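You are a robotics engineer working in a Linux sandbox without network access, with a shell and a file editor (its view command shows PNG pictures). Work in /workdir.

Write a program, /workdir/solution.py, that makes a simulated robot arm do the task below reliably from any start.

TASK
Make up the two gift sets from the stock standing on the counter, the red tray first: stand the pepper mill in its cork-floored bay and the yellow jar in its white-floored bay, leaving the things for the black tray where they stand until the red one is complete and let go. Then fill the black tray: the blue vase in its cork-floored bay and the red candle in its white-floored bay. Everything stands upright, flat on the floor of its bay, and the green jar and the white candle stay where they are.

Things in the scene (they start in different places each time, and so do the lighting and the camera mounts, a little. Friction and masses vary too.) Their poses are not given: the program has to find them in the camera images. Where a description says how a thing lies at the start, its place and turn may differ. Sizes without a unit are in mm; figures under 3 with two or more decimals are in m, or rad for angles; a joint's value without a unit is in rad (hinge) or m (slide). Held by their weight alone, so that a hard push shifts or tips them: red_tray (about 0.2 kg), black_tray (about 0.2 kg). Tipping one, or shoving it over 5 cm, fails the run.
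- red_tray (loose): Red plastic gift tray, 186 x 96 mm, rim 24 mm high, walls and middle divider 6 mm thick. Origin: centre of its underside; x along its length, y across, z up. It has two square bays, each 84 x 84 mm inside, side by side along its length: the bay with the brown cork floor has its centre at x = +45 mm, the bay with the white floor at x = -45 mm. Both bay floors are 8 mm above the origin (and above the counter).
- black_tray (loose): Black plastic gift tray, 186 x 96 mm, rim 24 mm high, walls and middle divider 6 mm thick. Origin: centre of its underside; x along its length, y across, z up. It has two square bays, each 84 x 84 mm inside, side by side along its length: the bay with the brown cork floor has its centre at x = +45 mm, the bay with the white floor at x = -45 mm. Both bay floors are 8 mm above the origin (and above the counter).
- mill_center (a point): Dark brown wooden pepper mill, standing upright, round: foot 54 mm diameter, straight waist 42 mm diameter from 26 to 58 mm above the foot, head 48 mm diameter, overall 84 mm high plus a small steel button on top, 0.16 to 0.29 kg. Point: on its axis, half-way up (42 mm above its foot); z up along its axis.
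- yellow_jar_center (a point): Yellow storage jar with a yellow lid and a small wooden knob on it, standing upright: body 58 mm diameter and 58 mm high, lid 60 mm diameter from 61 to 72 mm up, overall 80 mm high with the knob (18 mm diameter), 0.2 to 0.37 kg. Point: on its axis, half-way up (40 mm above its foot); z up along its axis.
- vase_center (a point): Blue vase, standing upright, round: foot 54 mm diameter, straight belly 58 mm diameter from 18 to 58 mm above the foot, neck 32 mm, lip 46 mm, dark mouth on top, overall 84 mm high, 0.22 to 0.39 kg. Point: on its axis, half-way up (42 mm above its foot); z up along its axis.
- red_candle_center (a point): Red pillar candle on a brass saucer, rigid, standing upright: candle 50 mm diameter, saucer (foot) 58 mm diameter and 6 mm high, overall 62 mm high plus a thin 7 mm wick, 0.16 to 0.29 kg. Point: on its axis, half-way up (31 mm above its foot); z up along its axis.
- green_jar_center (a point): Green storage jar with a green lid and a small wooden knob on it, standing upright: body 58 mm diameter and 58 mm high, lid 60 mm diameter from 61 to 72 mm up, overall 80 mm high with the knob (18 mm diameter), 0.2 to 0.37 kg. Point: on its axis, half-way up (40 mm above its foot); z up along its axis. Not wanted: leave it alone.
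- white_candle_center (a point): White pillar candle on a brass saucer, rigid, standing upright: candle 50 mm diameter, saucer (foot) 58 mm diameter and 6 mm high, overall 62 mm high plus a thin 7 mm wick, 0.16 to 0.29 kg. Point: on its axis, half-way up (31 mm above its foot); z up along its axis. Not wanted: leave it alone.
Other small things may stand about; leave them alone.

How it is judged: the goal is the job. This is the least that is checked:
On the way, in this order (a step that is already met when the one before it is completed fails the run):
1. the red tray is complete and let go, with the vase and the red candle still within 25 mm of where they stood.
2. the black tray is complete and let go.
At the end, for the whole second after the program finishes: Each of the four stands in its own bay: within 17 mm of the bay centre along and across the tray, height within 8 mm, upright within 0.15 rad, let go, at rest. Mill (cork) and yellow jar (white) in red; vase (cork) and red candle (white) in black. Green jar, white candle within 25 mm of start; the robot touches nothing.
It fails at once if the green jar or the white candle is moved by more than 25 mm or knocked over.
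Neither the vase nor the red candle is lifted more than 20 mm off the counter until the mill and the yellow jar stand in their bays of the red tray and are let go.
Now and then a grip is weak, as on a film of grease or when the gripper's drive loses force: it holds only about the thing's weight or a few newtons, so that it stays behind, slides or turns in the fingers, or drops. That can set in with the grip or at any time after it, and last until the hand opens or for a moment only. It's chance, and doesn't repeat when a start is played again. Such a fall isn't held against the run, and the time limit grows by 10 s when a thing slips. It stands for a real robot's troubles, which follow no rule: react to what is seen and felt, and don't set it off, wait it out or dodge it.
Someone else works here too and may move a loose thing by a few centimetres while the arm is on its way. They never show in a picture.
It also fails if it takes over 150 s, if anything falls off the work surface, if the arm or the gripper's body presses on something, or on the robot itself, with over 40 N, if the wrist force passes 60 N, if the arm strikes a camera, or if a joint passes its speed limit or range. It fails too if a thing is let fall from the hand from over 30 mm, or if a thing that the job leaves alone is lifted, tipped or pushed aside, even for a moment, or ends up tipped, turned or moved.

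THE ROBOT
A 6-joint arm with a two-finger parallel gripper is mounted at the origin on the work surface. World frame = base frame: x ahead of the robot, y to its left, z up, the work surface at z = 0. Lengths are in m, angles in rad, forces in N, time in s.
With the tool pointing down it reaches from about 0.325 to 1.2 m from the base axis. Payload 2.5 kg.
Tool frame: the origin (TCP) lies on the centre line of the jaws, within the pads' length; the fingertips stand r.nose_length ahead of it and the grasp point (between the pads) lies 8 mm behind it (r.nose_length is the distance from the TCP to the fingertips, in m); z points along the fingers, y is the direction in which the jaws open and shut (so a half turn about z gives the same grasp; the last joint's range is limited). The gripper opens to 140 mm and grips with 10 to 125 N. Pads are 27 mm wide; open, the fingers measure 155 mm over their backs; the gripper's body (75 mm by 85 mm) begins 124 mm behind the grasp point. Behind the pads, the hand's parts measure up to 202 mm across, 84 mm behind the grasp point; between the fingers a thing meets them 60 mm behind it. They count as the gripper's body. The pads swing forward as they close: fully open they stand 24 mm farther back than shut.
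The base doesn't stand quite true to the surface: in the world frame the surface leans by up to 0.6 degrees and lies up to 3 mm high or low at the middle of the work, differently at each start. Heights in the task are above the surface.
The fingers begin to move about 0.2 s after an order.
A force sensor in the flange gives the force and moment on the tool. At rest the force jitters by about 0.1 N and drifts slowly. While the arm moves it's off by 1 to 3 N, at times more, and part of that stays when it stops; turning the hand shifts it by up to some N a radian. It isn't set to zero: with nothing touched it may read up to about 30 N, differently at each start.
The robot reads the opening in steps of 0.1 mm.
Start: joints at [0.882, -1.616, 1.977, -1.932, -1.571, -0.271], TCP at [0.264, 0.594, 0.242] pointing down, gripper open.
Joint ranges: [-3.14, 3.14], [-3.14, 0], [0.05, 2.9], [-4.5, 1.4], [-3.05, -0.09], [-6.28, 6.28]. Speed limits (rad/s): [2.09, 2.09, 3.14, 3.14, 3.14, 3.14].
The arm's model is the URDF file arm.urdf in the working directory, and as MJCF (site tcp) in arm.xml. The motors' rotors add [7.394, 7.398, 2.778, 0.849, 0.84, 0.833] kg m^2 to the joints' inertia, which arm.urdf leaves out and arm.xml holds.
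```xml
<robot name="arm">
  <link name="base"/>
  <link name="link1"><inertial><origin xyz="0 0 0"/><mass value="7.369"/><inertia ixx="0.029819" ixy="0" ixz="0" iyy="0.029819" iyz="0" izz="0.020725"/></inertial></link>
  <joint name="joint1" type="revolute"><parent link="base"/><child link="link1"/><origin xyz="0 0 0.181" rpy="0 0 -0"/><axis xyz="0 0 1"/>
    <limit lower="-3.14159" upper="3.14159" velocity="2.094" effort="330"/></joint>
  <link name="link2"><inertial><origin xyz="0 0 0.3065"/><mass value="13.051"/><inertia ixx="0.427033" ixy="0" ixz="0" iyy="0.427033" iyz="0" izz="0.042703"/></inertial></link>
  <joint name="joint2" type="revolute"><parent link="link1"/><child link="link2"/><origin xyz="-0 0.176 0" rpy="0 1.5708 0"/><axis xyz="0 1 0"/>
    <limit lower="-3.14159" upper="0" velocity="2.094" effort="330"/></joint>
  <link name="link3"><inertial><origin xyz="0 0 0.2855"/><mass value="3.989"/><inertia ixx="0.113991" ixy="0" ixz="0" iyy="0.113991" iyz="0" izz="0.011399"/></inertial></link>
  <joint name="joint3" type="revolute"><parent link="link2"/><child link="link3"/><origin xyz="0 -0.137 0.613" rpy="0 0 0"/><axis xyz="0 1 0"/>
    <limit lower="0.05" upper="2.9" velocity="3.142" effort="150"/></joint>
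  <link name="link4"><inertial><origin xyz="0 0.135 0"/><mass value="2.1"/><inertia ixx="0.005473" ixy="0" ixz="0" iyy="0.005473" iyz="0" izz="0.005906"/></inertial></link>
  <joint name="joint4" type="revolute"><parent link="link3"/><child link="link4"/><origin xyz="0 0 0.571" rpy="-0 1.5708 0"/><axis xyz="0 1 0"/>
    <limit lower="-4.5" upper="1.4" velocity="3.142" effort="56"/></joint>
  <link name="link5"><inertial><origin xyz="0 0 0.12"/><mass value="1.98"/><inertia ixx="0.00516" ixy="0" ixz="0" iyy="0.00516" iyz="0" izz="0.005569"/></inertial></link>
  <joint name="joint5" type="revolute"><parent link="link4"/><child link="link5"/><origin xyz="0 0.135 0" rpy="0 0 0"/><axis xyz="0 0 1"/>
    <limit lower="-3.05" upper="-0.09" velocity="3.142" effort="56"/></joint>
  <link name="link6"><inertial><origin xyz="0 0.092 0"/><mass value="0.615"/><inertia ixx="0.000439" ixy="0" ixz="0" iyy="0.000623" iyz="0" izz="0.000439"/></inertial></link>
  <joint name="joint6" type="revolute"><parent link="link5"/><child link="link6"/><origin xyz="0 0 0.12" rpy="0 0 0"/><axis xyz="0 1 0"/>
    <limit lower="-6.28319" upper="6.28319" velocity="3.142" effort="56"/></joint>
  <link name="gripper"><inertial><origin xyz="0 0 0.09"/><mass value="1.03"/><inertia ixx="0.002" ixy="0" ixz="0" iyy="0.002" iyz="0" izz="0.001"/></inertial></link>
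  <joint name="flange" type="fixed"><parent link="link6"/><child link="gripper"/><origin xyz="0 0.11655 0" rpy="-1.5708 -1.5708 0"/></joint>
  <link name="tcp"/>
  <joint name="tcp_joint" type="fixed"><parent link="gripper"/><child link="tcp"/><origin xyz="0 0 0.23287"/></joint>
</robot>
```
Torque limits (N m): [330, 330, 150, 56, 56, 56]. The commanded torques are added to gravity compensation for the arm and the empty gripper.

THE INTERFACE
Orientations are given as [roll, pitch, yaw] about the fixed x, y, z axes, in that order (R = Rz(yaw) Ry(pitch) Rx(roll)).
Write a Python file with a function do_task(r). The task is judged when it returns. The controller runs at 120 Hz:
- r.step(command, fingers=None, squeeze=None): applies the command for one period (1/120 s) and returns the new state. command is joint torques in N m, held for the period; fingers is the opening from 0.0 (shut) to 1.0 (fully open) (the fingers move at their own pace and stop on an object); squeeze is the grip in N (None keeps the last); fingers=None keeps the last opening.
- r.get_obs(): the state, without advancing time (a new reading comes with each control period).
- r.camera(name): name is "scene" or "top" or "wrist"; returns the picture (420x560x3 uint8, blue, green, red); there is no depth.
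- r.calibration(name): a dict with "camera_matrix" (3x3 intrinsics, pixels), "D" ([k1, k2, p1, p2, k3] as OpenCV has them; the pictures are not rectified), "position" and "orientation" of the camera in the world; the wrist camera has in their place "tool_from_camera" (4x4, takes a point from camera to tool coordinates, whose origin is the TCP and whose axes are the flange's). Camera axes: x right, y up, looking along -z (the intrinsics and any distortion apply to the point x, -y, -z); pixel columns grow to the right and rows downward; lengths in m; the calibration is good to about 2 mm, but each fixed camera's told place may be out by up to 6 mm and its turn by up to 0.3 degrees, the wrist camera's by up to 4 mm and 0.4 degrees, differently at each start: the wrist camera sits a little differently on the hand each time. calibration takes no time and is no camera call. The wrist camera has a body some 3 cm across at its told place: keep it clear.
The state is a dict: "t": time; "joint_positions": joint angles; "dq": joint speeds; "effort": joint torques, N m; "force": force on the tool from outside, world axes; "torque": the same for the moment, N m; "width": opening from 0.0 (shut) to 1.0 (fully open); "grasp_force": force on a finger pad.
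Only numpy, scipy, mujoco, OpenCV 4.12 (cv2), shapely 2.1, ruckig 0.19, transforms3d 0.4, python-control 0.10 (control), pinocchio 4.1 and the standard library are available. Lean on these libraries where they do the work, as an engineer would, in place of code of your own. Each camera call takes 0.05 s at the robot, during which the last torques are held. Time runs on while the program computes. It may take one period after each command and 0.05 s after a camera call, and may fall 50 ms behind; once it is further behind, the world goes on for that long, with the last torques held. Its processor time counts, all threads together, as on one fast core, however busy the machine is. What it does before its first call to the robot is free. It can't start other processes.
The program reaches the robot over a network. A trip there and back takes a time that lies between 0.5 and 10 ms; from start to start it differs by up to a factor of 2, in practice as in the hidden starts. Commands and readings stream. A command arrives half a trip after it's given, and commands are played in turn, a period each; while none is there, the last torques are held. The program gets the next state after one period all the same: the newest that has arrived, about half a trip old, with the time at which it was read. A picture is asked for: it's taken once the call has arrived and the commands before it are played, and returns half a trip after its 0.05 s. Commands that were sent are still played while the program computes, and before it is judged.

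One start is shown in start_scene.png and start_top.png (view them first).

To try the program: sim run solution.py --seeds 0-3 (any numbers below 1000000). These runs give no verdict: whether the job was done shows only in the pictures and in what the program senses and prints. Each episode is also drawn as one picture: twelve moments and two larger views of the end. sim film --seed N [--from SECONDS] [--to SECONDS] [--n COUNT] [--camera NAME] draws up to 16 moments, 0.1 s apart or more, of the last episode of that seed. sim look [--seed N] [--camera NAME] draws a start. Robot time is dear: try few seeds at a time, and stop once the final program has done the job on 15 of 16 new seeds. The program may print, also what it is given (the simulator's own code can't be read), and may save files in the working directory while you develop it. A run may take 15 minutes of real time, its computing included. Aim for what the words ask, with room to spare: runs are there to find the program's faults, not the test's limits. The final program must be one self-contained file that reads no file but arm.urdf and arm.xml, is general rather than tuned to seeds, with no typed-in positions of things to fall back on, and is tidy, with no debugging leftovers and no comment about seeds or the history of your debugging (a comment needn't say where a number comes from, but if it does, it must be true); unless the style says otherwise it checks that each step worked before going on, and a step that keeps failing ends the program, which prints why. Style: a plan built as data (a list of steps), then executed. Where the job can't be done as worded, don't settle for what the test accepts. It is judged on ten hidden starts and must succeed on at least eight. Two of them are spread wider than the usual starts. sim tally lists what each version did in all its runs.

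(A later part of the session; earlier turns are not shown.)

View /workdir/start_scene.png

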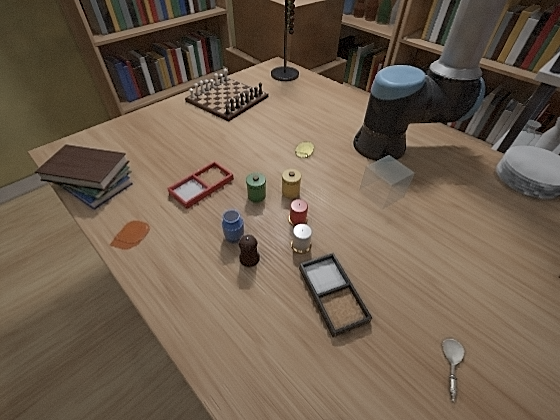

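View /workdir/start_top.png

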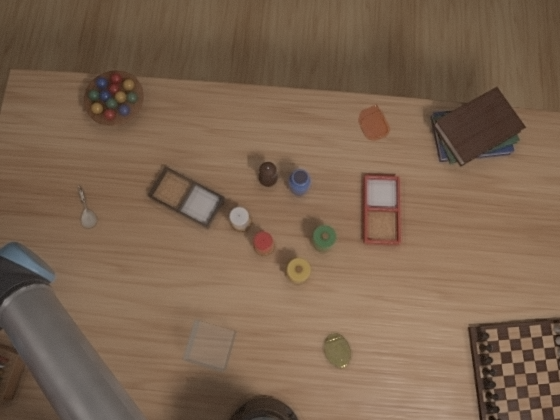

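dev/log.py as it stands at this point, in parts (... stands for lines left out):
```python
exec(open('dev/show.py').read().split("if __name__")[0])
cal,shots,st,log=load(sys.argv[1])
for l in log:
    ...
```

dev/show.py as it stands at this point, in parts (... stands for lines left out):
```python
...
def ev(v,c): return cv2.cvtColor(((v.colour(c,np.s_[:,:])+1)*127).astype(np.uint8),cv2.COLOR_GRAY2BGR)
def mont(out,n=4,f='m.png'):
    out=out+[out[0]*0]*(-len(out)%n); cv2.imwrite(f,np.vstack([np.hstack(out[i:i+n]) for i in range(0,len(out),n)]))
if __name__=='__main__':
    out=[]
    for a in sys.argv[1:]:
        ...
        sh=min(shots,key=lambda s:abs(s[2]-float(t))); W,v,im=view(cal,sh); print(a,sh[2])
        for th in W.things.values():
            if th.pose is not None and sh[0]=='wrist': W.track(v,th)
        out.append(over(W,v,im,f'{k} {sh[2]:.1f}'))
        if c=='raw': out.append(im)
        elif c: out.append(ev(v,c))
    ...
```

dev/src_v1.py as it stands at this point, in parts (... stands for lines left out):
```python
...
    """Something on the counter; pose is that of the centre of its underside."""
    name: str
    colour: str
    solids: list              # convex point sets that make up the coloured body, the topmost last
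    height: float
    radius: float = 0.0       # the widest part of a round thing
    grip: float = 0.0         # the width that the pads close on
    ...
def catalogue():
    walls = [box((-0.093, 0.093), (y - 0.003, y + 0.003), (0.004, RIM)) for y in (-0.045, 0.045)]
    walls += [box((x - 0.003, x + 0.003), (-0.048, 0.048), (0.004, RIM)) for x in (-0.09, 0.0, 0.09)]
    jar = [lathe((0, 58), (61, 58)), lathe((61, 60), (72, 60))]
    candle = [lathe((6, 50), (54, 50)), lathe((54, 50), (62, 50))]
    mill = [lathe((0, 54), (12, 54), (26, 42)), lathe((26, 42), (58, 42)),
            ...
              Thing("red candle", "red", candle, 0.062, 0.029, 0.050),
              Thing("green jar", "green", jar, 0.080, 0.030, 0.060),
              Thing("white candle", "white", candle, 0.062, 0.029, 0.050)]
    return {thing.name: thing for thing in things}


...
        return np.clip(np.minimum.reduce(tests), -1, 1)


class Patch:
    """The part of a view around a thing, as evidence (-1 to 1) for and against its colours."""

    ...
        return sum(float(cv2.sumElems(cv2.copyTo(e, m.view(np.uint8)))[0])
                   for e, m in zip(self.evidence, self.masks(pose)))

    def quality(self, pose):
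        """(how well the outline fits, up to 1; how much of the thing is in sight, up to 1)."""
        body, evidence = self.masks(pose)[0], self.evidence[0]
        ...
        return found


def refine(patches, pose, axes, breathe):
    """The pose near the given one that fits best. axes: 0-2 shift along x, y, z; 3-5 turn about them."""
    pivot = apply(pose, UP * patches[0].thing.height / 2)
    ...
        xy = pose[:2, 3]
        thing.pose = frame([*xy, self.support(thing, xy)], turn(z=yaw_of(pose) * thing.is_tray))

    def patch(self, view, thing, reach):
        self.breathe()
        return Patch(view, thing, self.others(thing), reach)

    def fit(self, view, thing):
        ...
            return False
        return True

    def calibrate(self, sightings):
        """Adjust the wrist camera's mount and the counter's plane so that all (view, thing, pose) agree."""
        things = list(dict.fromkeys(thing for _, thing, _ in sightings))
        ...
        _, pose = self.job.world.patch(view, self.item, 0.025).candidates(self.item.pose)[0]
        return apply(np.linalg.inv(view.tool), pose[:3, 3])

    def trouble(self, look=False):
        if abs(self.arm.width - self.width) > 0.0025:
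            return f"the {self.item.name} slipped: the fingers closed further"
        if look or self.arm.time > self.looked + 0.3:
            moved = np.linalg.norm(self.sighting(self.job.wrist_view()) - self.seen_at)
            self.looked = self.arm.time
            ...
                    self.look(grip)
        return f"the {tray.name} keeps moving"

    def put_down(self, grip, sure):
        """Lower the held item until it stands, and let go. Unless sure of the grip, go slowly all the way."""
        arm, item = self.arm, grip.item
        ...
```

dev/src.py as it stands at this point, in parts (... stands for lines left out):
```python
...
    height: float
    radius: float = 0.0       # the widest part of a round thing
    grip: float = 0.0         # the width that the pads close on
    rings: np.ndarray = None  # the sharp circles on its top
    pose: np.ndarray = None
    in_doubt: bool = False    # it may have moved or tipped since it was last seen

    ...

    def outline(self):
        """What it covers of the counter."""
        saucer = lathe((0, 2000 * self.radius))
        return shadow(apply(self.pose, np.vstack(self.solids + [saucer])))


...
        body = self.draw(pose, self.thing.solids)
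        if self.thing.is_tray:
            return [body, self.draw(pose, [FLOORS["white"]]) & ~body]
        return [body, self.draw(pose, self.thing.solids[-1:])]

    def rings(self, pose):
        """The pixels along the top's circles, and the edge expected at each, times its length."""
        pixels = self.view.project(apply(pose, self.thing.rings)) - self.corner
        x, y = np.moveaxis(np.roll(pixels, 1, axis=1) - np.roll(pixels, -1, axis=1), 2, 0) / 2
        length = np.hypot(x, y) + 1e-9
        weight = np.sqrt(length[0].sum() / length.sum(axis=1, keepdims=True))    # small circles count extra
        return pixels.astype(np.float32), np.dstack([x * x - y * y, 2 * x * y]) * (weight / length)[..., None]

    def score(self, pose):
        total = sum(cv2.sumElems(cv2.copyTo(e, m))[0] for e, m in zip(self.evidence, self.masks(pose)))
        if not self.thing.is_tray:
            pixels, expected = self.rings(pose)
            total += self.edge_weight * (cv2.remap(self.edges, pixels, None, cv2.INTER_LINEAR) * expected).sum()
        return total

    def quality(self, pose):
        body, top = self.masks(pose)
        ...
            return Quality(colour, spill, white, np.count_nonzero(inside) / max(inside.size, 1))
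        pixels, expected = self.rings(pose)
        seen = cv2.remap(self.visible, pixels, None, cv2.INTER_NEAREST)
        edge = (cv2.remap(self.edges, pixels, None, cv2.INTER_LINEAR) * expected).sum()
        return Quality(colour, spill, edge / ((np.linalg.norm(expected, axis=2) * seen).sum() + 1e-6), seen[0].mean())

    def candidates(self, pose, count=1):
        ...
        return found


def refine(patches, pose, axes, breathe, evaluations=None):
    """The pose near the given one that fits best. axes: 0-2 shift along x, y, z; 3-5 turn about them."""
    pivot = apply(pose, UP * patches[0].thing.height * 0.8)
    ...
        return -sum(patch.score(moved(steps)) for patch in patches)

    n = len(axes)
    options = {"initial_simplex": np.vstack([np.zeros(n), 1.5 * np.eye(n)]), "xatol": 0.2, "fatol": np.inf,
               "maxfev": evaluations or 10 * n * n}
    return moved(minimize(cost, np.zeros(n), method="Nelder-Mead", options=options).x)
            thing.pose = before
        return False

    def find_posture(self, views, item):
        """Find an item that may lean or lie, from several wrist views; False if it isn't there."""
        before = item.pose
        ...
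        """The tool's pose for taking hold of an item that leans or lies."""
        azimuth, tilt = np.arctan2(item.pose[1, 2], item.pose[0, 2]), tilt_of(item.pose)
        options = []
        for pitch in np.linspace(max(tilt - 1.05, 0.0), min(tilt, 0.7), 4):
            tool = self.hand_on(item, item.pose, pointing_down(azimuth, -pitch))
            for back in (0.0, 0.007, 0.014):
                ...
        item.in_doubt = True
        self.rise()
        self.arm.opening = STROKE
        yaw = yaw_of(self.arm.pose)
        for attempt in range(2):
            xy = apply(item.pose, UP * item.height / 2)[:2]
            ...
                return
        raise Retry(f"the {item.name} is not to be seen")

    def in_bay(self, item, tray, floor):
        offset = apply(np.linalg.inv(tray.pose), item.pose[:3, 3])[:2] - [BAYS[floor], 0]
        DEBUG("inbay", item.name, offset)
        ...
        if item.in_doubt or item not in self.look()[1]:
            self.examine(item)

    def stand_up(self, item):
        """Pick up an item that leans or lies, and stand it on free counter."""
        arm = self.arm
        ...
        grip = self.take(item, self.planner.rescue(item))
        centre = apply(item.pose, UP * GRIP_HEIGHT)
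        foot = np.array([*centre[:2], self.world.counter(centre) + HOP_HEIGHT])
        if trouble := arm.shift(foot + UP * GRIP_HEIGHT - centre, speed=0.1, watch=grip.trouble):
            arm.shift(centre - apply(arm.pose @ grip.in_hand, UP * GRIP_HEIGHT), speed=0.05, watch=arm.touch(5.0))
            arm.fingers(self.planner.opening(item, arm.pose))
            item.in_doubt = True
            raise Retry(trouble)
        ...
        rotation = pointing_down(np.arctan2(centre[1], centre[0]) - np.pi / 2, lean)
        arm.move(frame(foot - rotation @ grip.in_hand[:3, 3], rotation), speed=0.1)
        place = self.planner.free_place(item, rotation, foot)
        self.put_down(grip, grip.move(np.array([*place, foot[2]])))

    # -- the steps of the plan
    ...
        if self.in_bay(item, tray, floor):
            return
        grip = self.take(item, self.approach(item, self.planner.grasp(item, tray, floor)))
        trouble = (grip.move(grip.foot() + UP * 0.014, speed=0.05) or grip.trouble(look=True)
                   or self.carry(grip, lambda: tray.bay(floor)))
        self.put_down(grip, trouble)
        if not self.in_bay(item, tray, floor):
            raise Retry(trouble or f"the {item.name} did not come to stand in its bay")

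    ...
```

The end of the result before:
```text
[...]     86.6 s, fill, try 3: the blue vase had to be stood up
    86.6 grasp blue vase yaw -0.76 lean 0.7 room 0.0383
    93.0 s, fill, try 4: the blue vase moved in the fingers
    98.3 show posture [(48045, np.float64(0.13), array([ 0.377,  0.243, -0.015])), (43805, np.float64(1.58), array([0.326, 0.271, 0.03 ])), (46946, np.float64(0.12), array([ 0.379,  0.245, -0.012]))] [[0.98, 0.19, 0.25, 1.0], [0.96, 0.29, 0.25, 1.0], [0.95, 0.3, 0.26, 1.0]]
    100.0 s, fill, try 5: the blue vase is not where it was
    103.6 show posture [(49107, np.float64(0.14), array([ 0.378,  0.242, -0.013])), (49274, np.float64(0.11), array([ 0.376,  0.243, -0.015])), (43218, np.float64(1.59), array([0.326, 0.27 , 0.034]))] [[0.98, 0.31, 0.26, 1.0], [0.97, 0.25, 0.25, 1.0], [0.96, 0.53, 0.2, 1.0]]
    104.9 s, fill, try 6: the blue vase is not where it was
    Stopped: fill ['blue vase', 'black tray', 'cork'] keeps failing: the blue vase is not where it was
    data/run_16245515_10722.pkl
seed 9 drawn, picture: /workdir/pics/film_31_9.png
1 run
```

```bash
cd /workdir; cat > dev/raw.py <<'EOF'
exec(open('dev/show.py').read().split("if __name__")[0])
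out=[]
for a in sys.argv[1:]:
    k,t,n=a.split(':'); cal,shots,st,log=load(k); i=max(i for i,s in enumerate(shots) if s[2]<float(t))
    for sh in shots[i-int(n)+1:i+1]:
        W,v,im=view(cal,sh); 
        W.things={n:t for n,t in W.things.items()}
        for n_,t_ in W.things.items():
            if i+1<len(shots) and not t_.is_tray: t_.pose=shots[i+1][5][n_]
        v.hand*=0; out.append(over(W,v,im,f'{k} {sh[2]:.1f}') if sh is shots[i] else im)
mont(out)
EOF
python3 dev/raw.py 5329:29:4 5329:42.7:4 10722:61.8:4 10722:86.6:4
```

View /workdir/m.png

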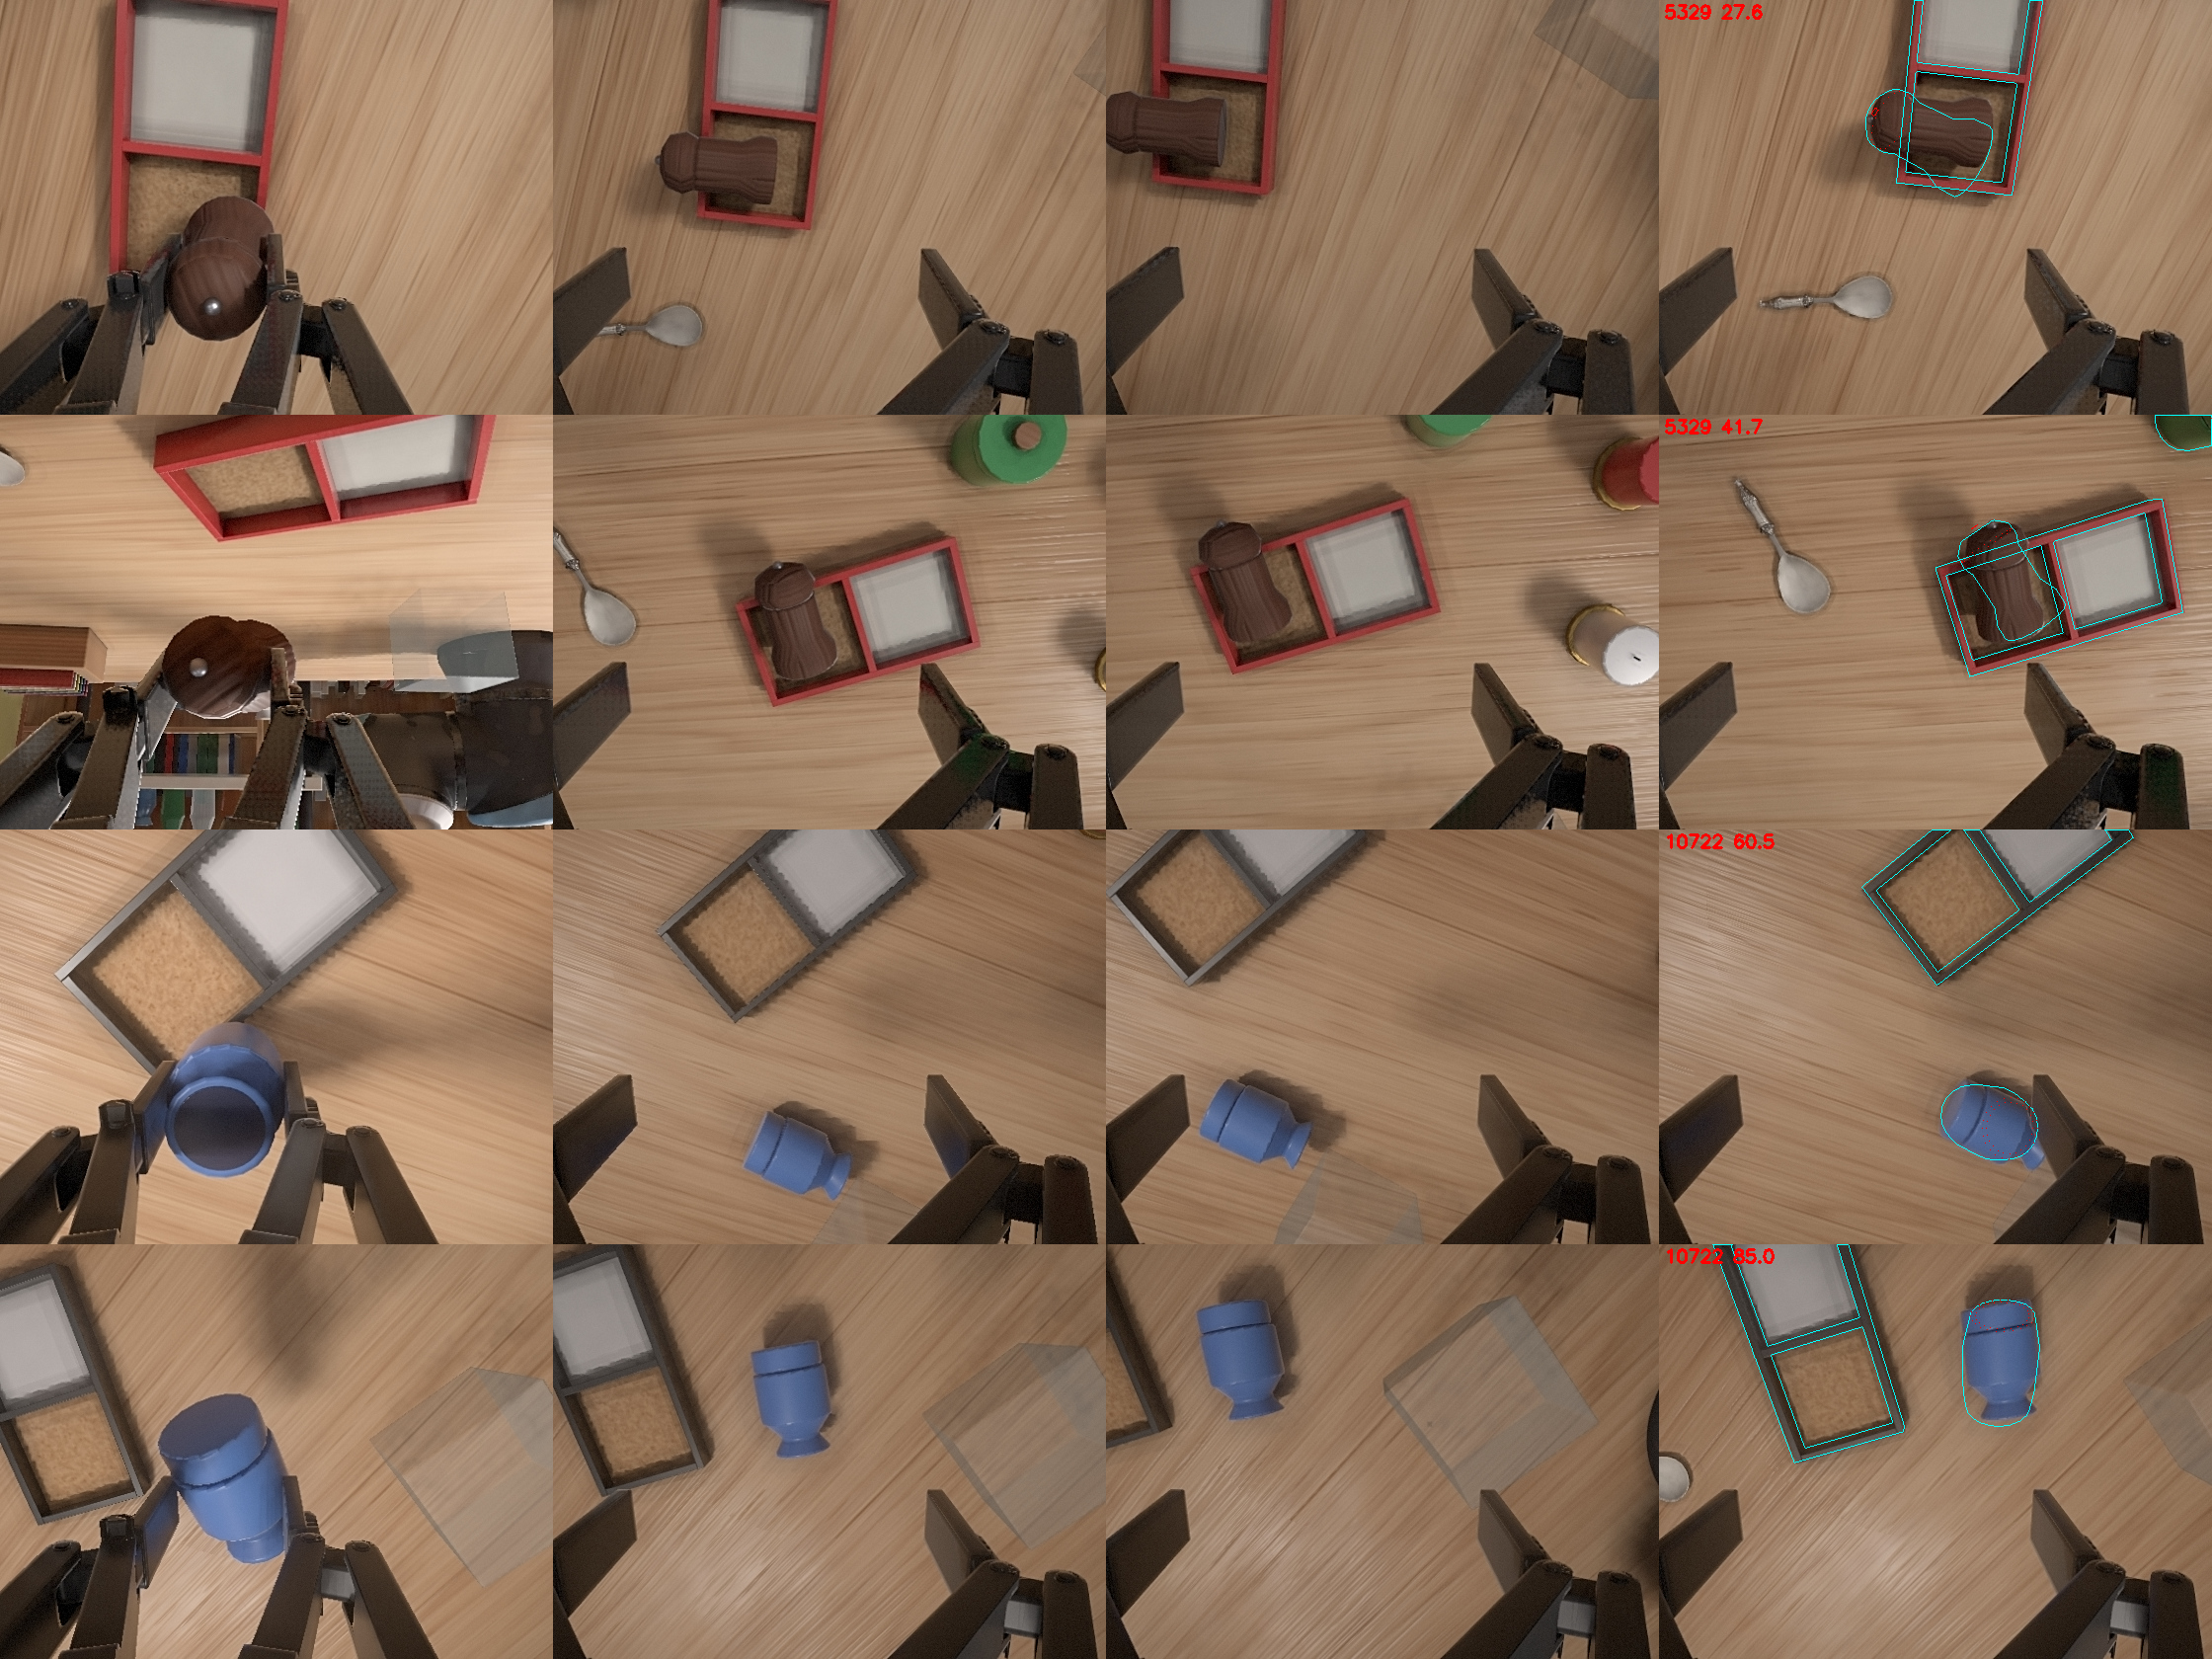

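```bash
cd /workdir; python3 - <<'EOF'
exec(open('dev/ed.py').read())
rep('''    solids: list              # convex point sets that make up the coloured body, the topmost last
''','''    solids: list              # convex point sets that make up the coloured body
''')
rep('''    rings: np.ndarray = None  # the sharp circles on its top
''','''    top: np.ndarray = None    # the solid of its upper part
    rings: np.ndarray = None  # the sharp circles on its top
    trim: np.ndarray = None   # a part of another colour: knob, button or saucer
''')
between("    jar = [lathe","    return {thing.name",'''    mill = dict(solids=[lathe((0, 54), (12, 54), (26, 42)), lathe((26, 42), (58, 42)),
                        lathe((58, 44), (62, 48), (74, 48), (84, 30))],
                height=0.084, radius=0.027, grip=0.047, top=lathe((62, 48), (74, 48), (84, 30)),
                rings=circles((71, 46), (88, 6), count=96), trim=lathe((84, 7), (90, 5)))
    jar = dict(solids=[lathe((0, 58), (61, 58), (72, 60))], height=0.080, radius=0.030, grip=0.060,
               top=lathe((61, 60), (72, 60)), rings=circles((72, 59.5), (80, 17), count=96),
               trim=lathe((72, 18), (80, 18)))
    vase = dict(solids=[lathe((0, 54), (18, 58), (58, 58), (72, 32)), lathe((74, 32), (84, 46))],
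                height=0.084, radius=0.029, grip=0.058, top=lathe((54, 58), (58, 58), (84, 46)),
                rings=circles((84, 45), (84, 38), count=96), trim=lathe((84, 38)))
    candle = dict(solids=[lathe((6, 50), (62, 50))], height=0.062, radius=0.029, grip=0.050,
                  top=lathe((54, 50), (62, 50)), rings=circles((62, 50), count=96), trim=lathe((0, 58), (6, 58)))
    things = [Thing("red tray", "red", walls, RIM), Thing("black tray", "black", walls, RIM),
              Thing("pepper mill", "brown", **mill), Thing("yellow jar", "yellow", **jar),
              Thing("blue vase", "blue", **vase), Thing("red candle", "red", **candle),
              Thing("green jar", "green", **jar), Thing("white candle", "white", **candle)]
''')
rep("self.thing.solids[-1:]","[self.thing.top]")
rep('''        saucer = lathe((0, 2000 * self.radius))
        return shadow(apply(self.pose, np.vstack(self.solids + [saucer])))''','''        return shadow(apply(self.pose, np.vstack(self.solids if self.is_tray else [*self.solids, self.trim])))''')
between("    def rings(self, pose)","    def quality",'''    def rings(self, pose):
        """The pixels along the top's circles, and the edge expected at each; small circles count extra."""
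        pixels = self.view.project(apply(pose, self.thing.rings)) - self.corner
        expected = edges_along(pixels, 1)
        length = np.linalg.norm(expected, axis=2, keepdims=True).sum(axis=1, keepdims=True) + 1e-9
        return pixels.astype(np.float32), expected * np.sqrt(length[0] / length)

    def agreement(self, pixels, expected):
        return (cv2.remap(self.edges, pixels, None, cv2.INTER_LINEAR) * expected).sum()

    def score(self, pose):
        total = sum(cv2.sumElems(cv2.copyTo(e, m))[0] for e, m in zip(self.evidence, self.masks(pose)))
        return total if self.thing.is_tray else total + self.edge_weight * self.agreement(*self.rings(pose))

''')
rep('''        edge = (cv2.remap(self.edges, pixels, None, cv2.INTER_LINEAR) * expected).sum()
        return Quality(colour, spill, edge / ((np.linalg.norm(expected, axis=2) * seen).sum() + 1e-6), seen[0].mean())''','''        mark = self.agreement(pixels, expected) / ((np.linalg.norm(expected, axis=2) * seen).sum() + 1e-6)
        return Quality(colour, spill, mark, seen[0].mean())''')
rep('''class Patch:''','''def edges_along(curves, step):
    """The values of View.edges that closed curves of pixels would cause, times their length."""
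    x, y = np.moveaxis(np.roll(curves, step, axis=1) - np.roll(curves, -step, axis=1), 2, 0) / (2 * step)
    return np.dstack([x * x - y * y, 2 * x * y]) / (np.hypot(x, y) + 1e-9)[..., None]


class Patch:''')
rep('''def refine(''','''class SidePatch(Patch):
    """A patch for a round thing that lies on its side: it goes by the silhouette, not by the top."""

    def masks(self, pose):
        body = self.draw(pose, self.thing.solids)
        return [body, np.zeros_like(body)]

    def rings(self, pose):
        silhouette = self.draw(pose, [*self.thing.solids, self.thing.trim])
        contours, _ = cv2.findContours(silhouette, cv2.RETR_EXTERNAL, cv2.CHAIN_APPROX_NONE)
        pixels = np.float32(max(contours, key=len, default=[0, 0])).reshape(1, -1, 2)
        return pixels, 0.5 * edges_along(pixels, 2)


def refine(''')
rep('''    def patch(self, view, thing, reach):
        self.breathe()
        return Patch(''','''    def patch(self, view, thing, reach, kind=Patch):
        self.breathe()
        return kind(''')
between("    def find_posture","    def calibrate",'''    def best_posture(self, views, item, kind, tilts, azimuths, keep):
        """Try these tilts all over the first view and refine the best in all views; returns (pose, qualities)."""
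        start = item.pose
        patches, guesses = [self.patch(view, item, 0.16, kind) for view in views], []
        for tilt, azimuth in itertools.product(tilts, np.linspace(0, 2 * np.pi, azimuths, endpoint=False)):
            pose = frame(start[:3, 3] + UP * item.radius * np.sin(tilt), turn(z=azimuth) @ turn(y=tilt))
            guesses += patches[0].candidates(pose)
            self.breathe()
        fits = []
        for _, item.pose in sorted(guesses, key=lambda guess: -guess[0])[:keep]:
            patches, pose = [self.patch(view, item, 0.035, kind) for view in views], item.pose
            for axes, step in (((0, 1, 2), 5.0), (range(6), 2.5)):
                pose = refine(patches, pose, axes, self.breathe, step, 30 * len(axes))
            fits.append((sum(patch.score(pose) for patch in patches), pose, [p.quality(pose) for p in patches]))
        item.pose = start
        DEBUG("show", "posture", [(round(f[0]), round(float(tilt_of(f[1])), 2), f[1][:3, 3].round(3)) for f in fits], np.round(max(fits, key=lambda fit: fit[0])[2], 2).tolist())
        return max(fits, key=lambda fit: fit[0])[1:]

    def find_posture(self, views, item):
        """Find an item that may stand, lean or lie, from several wrist views; False if it isn't there."""
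        self.stand(item, frame(apply(item.pose, UP * item.height / 2)))
        pose, qualities = self.best_posture(views, item, Patch, (0.0,), 1, 1)
        if np.median([q.mark for q in qualities]) < 0.58:
            pose, qualities = self.best_posture(views, item, SidePatch, (0.6, 1.15, np.pi / 2), 12, 4)
            if np.median([max(q.colour, q.mark) for q in qualities]) < 0.45:
                return False
        item.pose = pose
        if tilt_of(pose) < 0.14:
            self.stand(item, frame(apply(pose, UP * 0.8 * item.height)))
        return True

''')
rep("breathe, evaluations=None):","breathe, step=1.5, evaluations=None):")
rep("1.5 * np.eye(n)","step * np.eye(n)")
between("        yaw = yaw_of(self.arm.pose)\n        for attempt","    def in_bay",'''        yaw, last = yaw_of(self.arm.pose), None
        for _ in range(4):
            xy = apply(item.pose, UP * item.height / 2)[:2]
            views = [self.inspect(xy, yaw, 0.17, offset)[0] for offset in ((0.02, 0.0), (0.05, 0.08), (0.05, -0.08))]
            if not self.world.find_posture(views, item):
                yaw += np.pi / 2
            elif item.upright or np.linalg.norm(apply(item.pose, UP * item.height / 2)[:2] - xy) < 0.02:
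                item.in_doubt = False
                return
        raise Retry(f"the {item.name} is not to be seen at rest")

''')
rep("yaw, last = yaw_of(self.arm.pose), None","yaw = yaw_of(self.arm.pose)")
rep("np.linspace(max(tilt - 1.05, 0.0), min(tilt, 0.7), 4)","np.linspace(np.clip(tilt - 1.05, 0.0, 0.75), min(tilt, 0.75), 4)")
rep('''    def trouble(self, look=False):
        if abs(self.arm.width - self.width) > 0.0025 or self.arm.state["grasp_force"] < 0.4 * self.pressure:
            return f"the grip on the {self.item.name} gave way"
''','''    def gave_way(self):
        if abs(self.arm.width - self.width) > 0.0025 or self.arm.state["grasp_force"] < 0.5 * self.pressure:
            return f"the grip on the {self.item.name} gave way"
        return None

    def trouble(self, look=False):
        if felt := self.gave_way():
            return felt
''')
rep("speed=0.1, watch=grip.trouble):","speed=0.1, watch=grip.gave_way):")
rep("speed=0.05, watch=arm.touch(5.0))\n            arm.fingers","speed=0.03, watch=arm.touch(5.0))\n            arm.fingers")
rep("self.put_down(grip, grip.move(np.array([*place, foot[2]])))","trouble = arm.shift([*place - foot[:2], 0.0], speed=0.16, watch=grip.gave_way)\n        self.let_go(grip, trouble, self.lower(grip, trouble))")
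between("    def put_down","    def stand_up",'''    def lower(self, grip, trouble):
        """Lower the held item until it is felt to stand; returns how much too high that was, None if never.

        After trouble it may hang lower than thought, so it is first taken off any rim.
        """
        arm, item = self.arm, grip.item
        DEBUG("show", "trouble", trouble, grip.foot().round(3), arm.width, arm.state["grasp_force"]) if trouble else None
        if arm.width < 0.5 * item.grip:
            return None
        if trouble:
            aside = self.planner.off_the_rims(item, grip.foot()[:2]) - grip.foot()[:2]
            if np.linalg.norm(aside) > 0.002 and grip.foot()[2] > self.world.counter(grip.foot()) + RIM:
                arm.shift(np.r_[aside, 0.006], speed=0.1, watch=arm.touch(7.0))
        support = self.world.support(item, grip.foot())
        met = None
        if not trouble:
            met = arm.shift(UP * (support + 0.010 - grip.foot()[2]), speed=0.04, watch=arm.touch(7.0))
            arm.wait(0.1)
        depth, speed = (0.004, 0.028) if trouble else (0.009, 0.02)
        met = met or arm.shift(UP * (support - depth - grip.foot()[2]), speed=speed, watch=arm.touch(5.0))
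        arm.relax()
        DEBUG("down", met, "height", round((grip.foot()[2] - support) * 1000, 1))
        return grip.foot()[2] - support if met else None

    def let_go(self, grip, trouble, miss):
        """Open the hand, rise, and see how the item stands."""
        item = grip.item
        self.world.stand(item, frame(grip.foot()))
        item.in_doubt = bool(trouble) or miss is None or abs(miss) > 0.008
        if not item.in_doubt:
            self.world.correct_slope(grip.origin, item.xy, miss)
        self.arm.fingers(self.planner.opening(item, self.arm.pose))
        self.rise()
        if item.in_doubt or item not in self.look()[1]:
            self.examine(item)

    def deliver(self, grip, tray, floor):
        """Lift the item, take it to its bay and stand it there; returns what went wrong, if anything."""
        trouble = grip.move(grip.foot() + UP * 0.014, speed=0.05) or grip.trouble(look=True)
        for _ in range(2):
            trouble = trouble or self.carry(grip, lambda: tray.bay(floor))
            miss = self.lower(grip, trouble)
            if trouble or miss is None or miss < 0.010 or (trouble := grip.trouble(look=True)):
                break
            # Firmly held and yet stopped short: the foot has met a rim, so the tray is not where it was.
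            trouble = grip.move(grip.foot() + UP * 0.045, speed=0.1)
            self.look(grip)
        else:
            trouble = f"the {grip.item.name} does not go into its bay"
            miss = self.lower(grip, trouble)
        self.let_go(grip, trouble, miss)
        return trouble

''')
between("        trouble = (grip.move(grip.foot()","        if not self.in_bay",'''        trouble = self.deliver(grip, tray, floor)
''')
rep("TRIES = 6","TRIES = 7")
save()
EOF
cat > dev/t8.py <<'EOF'
exec(open('dev/show.py').read().split("if __name__")[0])
out=[]
for a in sys.argv[1:]:
    k,t,name=a.split(':'); cal,shots,st,log=load(k); i=max(i for i,s in enumerate(shots) if s[2]<float(t))
    V=[view(cal,sh) for sh in shots[i-2:i+1]]; W=V[-1][0]; it=[x for x in W.items if name in x.name][0]
    t0=time.process_time(); print(W.find_posture([v[1] for v in V],it),time.process_time()-t0)
    out+=[over(W,v,im,a) for _,v,im in (V[0],V[2])]
mont(out)
EOF
python3 dev/t8.py 5329:29:mill 5329:42.7:mill 5329:55.8:mill 10722:61.8:vase 10722:69.6:vase 10722:86.6:vase 16857:60.8:"red candle" _757:19.6:mill
```

View /workdir/m.png

```text
    show posture [(23402, 0.09, array([ 0.54 ,  0.359, -0.014]))] [[0.96, 0.02, 0.28, 1.0], [0.96, 0.03, 0.29, 0.8], [0.98, 0.06, 0.14, 1.0]]
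    show posture [(9183, 1.11, array([0.541, 0.368, 0.035])), (8906, 0.64, array([0.497, 0.339, 0.012])), (13421, 1.51, array([0.474, 0.347, 0.039])), (8602, 1.15, array([0.548, 0.367, 0.035]))] [[0.0, 0.05, 0.62, 1.0], [0.0, 0.03, 0.49, 0.9], [0.0, 0.16, 0.58, 1.0]]
True 2.663003376
    show posture [(12633, 0.09, array([0.534, 0.362, 0.012]))] [[0.81, 0.06, 0.14, 1.0], [0.81, 0.07, 0.01, 1.0], [0.79, 0.08, 0.04, 1.0]]
    show posture [(10529, 1.42, array([0.472, 0.353, 0.035])), (9694, 1.17, array([0.476, 0.354, 0.032])), (7652, 0.6, array([0.535, 0.366, 0.037])), (7369, 1.22, array([0.48 , 0.338, 0.032]))] [[0.0, 0.08, 0.6, 1.0], [0.0, 0.12, 0.47, 1.0], [0.0, 0.12, 0.56, 1.0]]
True 2.334152317
    show posture [(3400, 0.15, array([0.637, 0.193, 0.003]))] [[0.01, 0.0, 0.35, 1.0], [0.0, 0.0, 0.29, 1.0], [0.0, 0.0, 0.0, 0.0]]
    show posture [(3357, 0.51, array([0.629, 0.174, 0.028])), (2503, 0.06, array([ 0.637,  0.176, -0.036])), (5853, 1.27, array([0.471, 0.37 , 0.028])), (6418, 1.37, array([0.477, 0.334, 0.036]))] [[0.0, 0.11, 0.42, 1.0], [0.0, 0.18, 0.36, 1.0], [0.0, 0.19, 0.35, 0.91]]
False 3.085050626
    show posture [(41554, 0.33, array([ 0.267,  0.267, -0.021]))] [[0.98, 0.29, 0.35, 1.0], [0.98, 0.49, 0.34, 1.0], [0.99, 0.2, 0.32, 0.99]]
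    show posture [(23829, 1.56, array([0.289, 0.298, 0.03 ])), (21119, 1.2, array([0.284, 0.296, 0.021])), (21547, 1.1, array([0.277, 0.292, 0.009])), (16391, 0.78, array([0.277, 0.245, 0.018]))] [[0.0, 0.0, 0.8, 1.0], [0.0, 0.0, 0.76, 1.0], [0.0, 0.0, 0.78, 0.71]]
True 2.499757013
    show posture [(50983, 0.34, array([0.287, 0.283, 0.006]))] [[0.95, 0.27, 0.3, 1.0], [0.94, 0.33, 0.29, 1.0], [0.94, 0.14, 0.25, 1.0]]
    show posture [(29886, 1.55, array([0.289, 0.298, 0.028])), (24379, 1.54, array([0.282, 0.215, 0.027])), (22677, 0.62, array([0.287, 0.285, 0.012])), (26814, 1.2, array([0.286, 0.295, 0.013]))] [[0.0, 0.0, 0.62, 1.0], [0.0, 0.0, 0.72, 1.0], [0.0, 0.0, 0.8, 1.0]]
True 2.638398445
    show posture [(50063, 0.19, array([ 0.38 ,  0.241, -0.013]))] [[0.98, 0.32, 0.23, 1.0], [0.94, 0.43, 0.24, 1.0], [0.96, 0.32, 0.25, 1.0]]
    show posture [(31756, 1.58, array([0.396, 0.224, 0.027])), (28059, 1.38, array([0.394, 0.226, 0.023])), (24081, 0.79, array([0.388, 0.233, 0.003])), (24415, 1.54, array([0.329, 0.274, 0.025]))] [[0.0, 0.0, 0.8, 1.0], [0.0, 0.0, 0.77, 1.0], [0.0, 0.0, 0.79, 1.0]]
True 3.025993911999999
    show posture [(48590, 0.03, array([ 0.49 , -0.022, -0.002]))] [[1.0, 0.0, 0.9, 1.0], [1.0, 0.0, 0.88, 1.0], [0.99, 0.0, 0.9, 1.0]]
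True 0.18584213100000113
    show posture [(40885, 0.04, array([ 0.479,  0.168, -0.004]))] [[0.87, 0.0, 0.74, 1.0], [0.88, 0.0, 0.81, 1.0], [0.88, 0.0, 0.74, 1.0]]
True 0.2513096370000021
```

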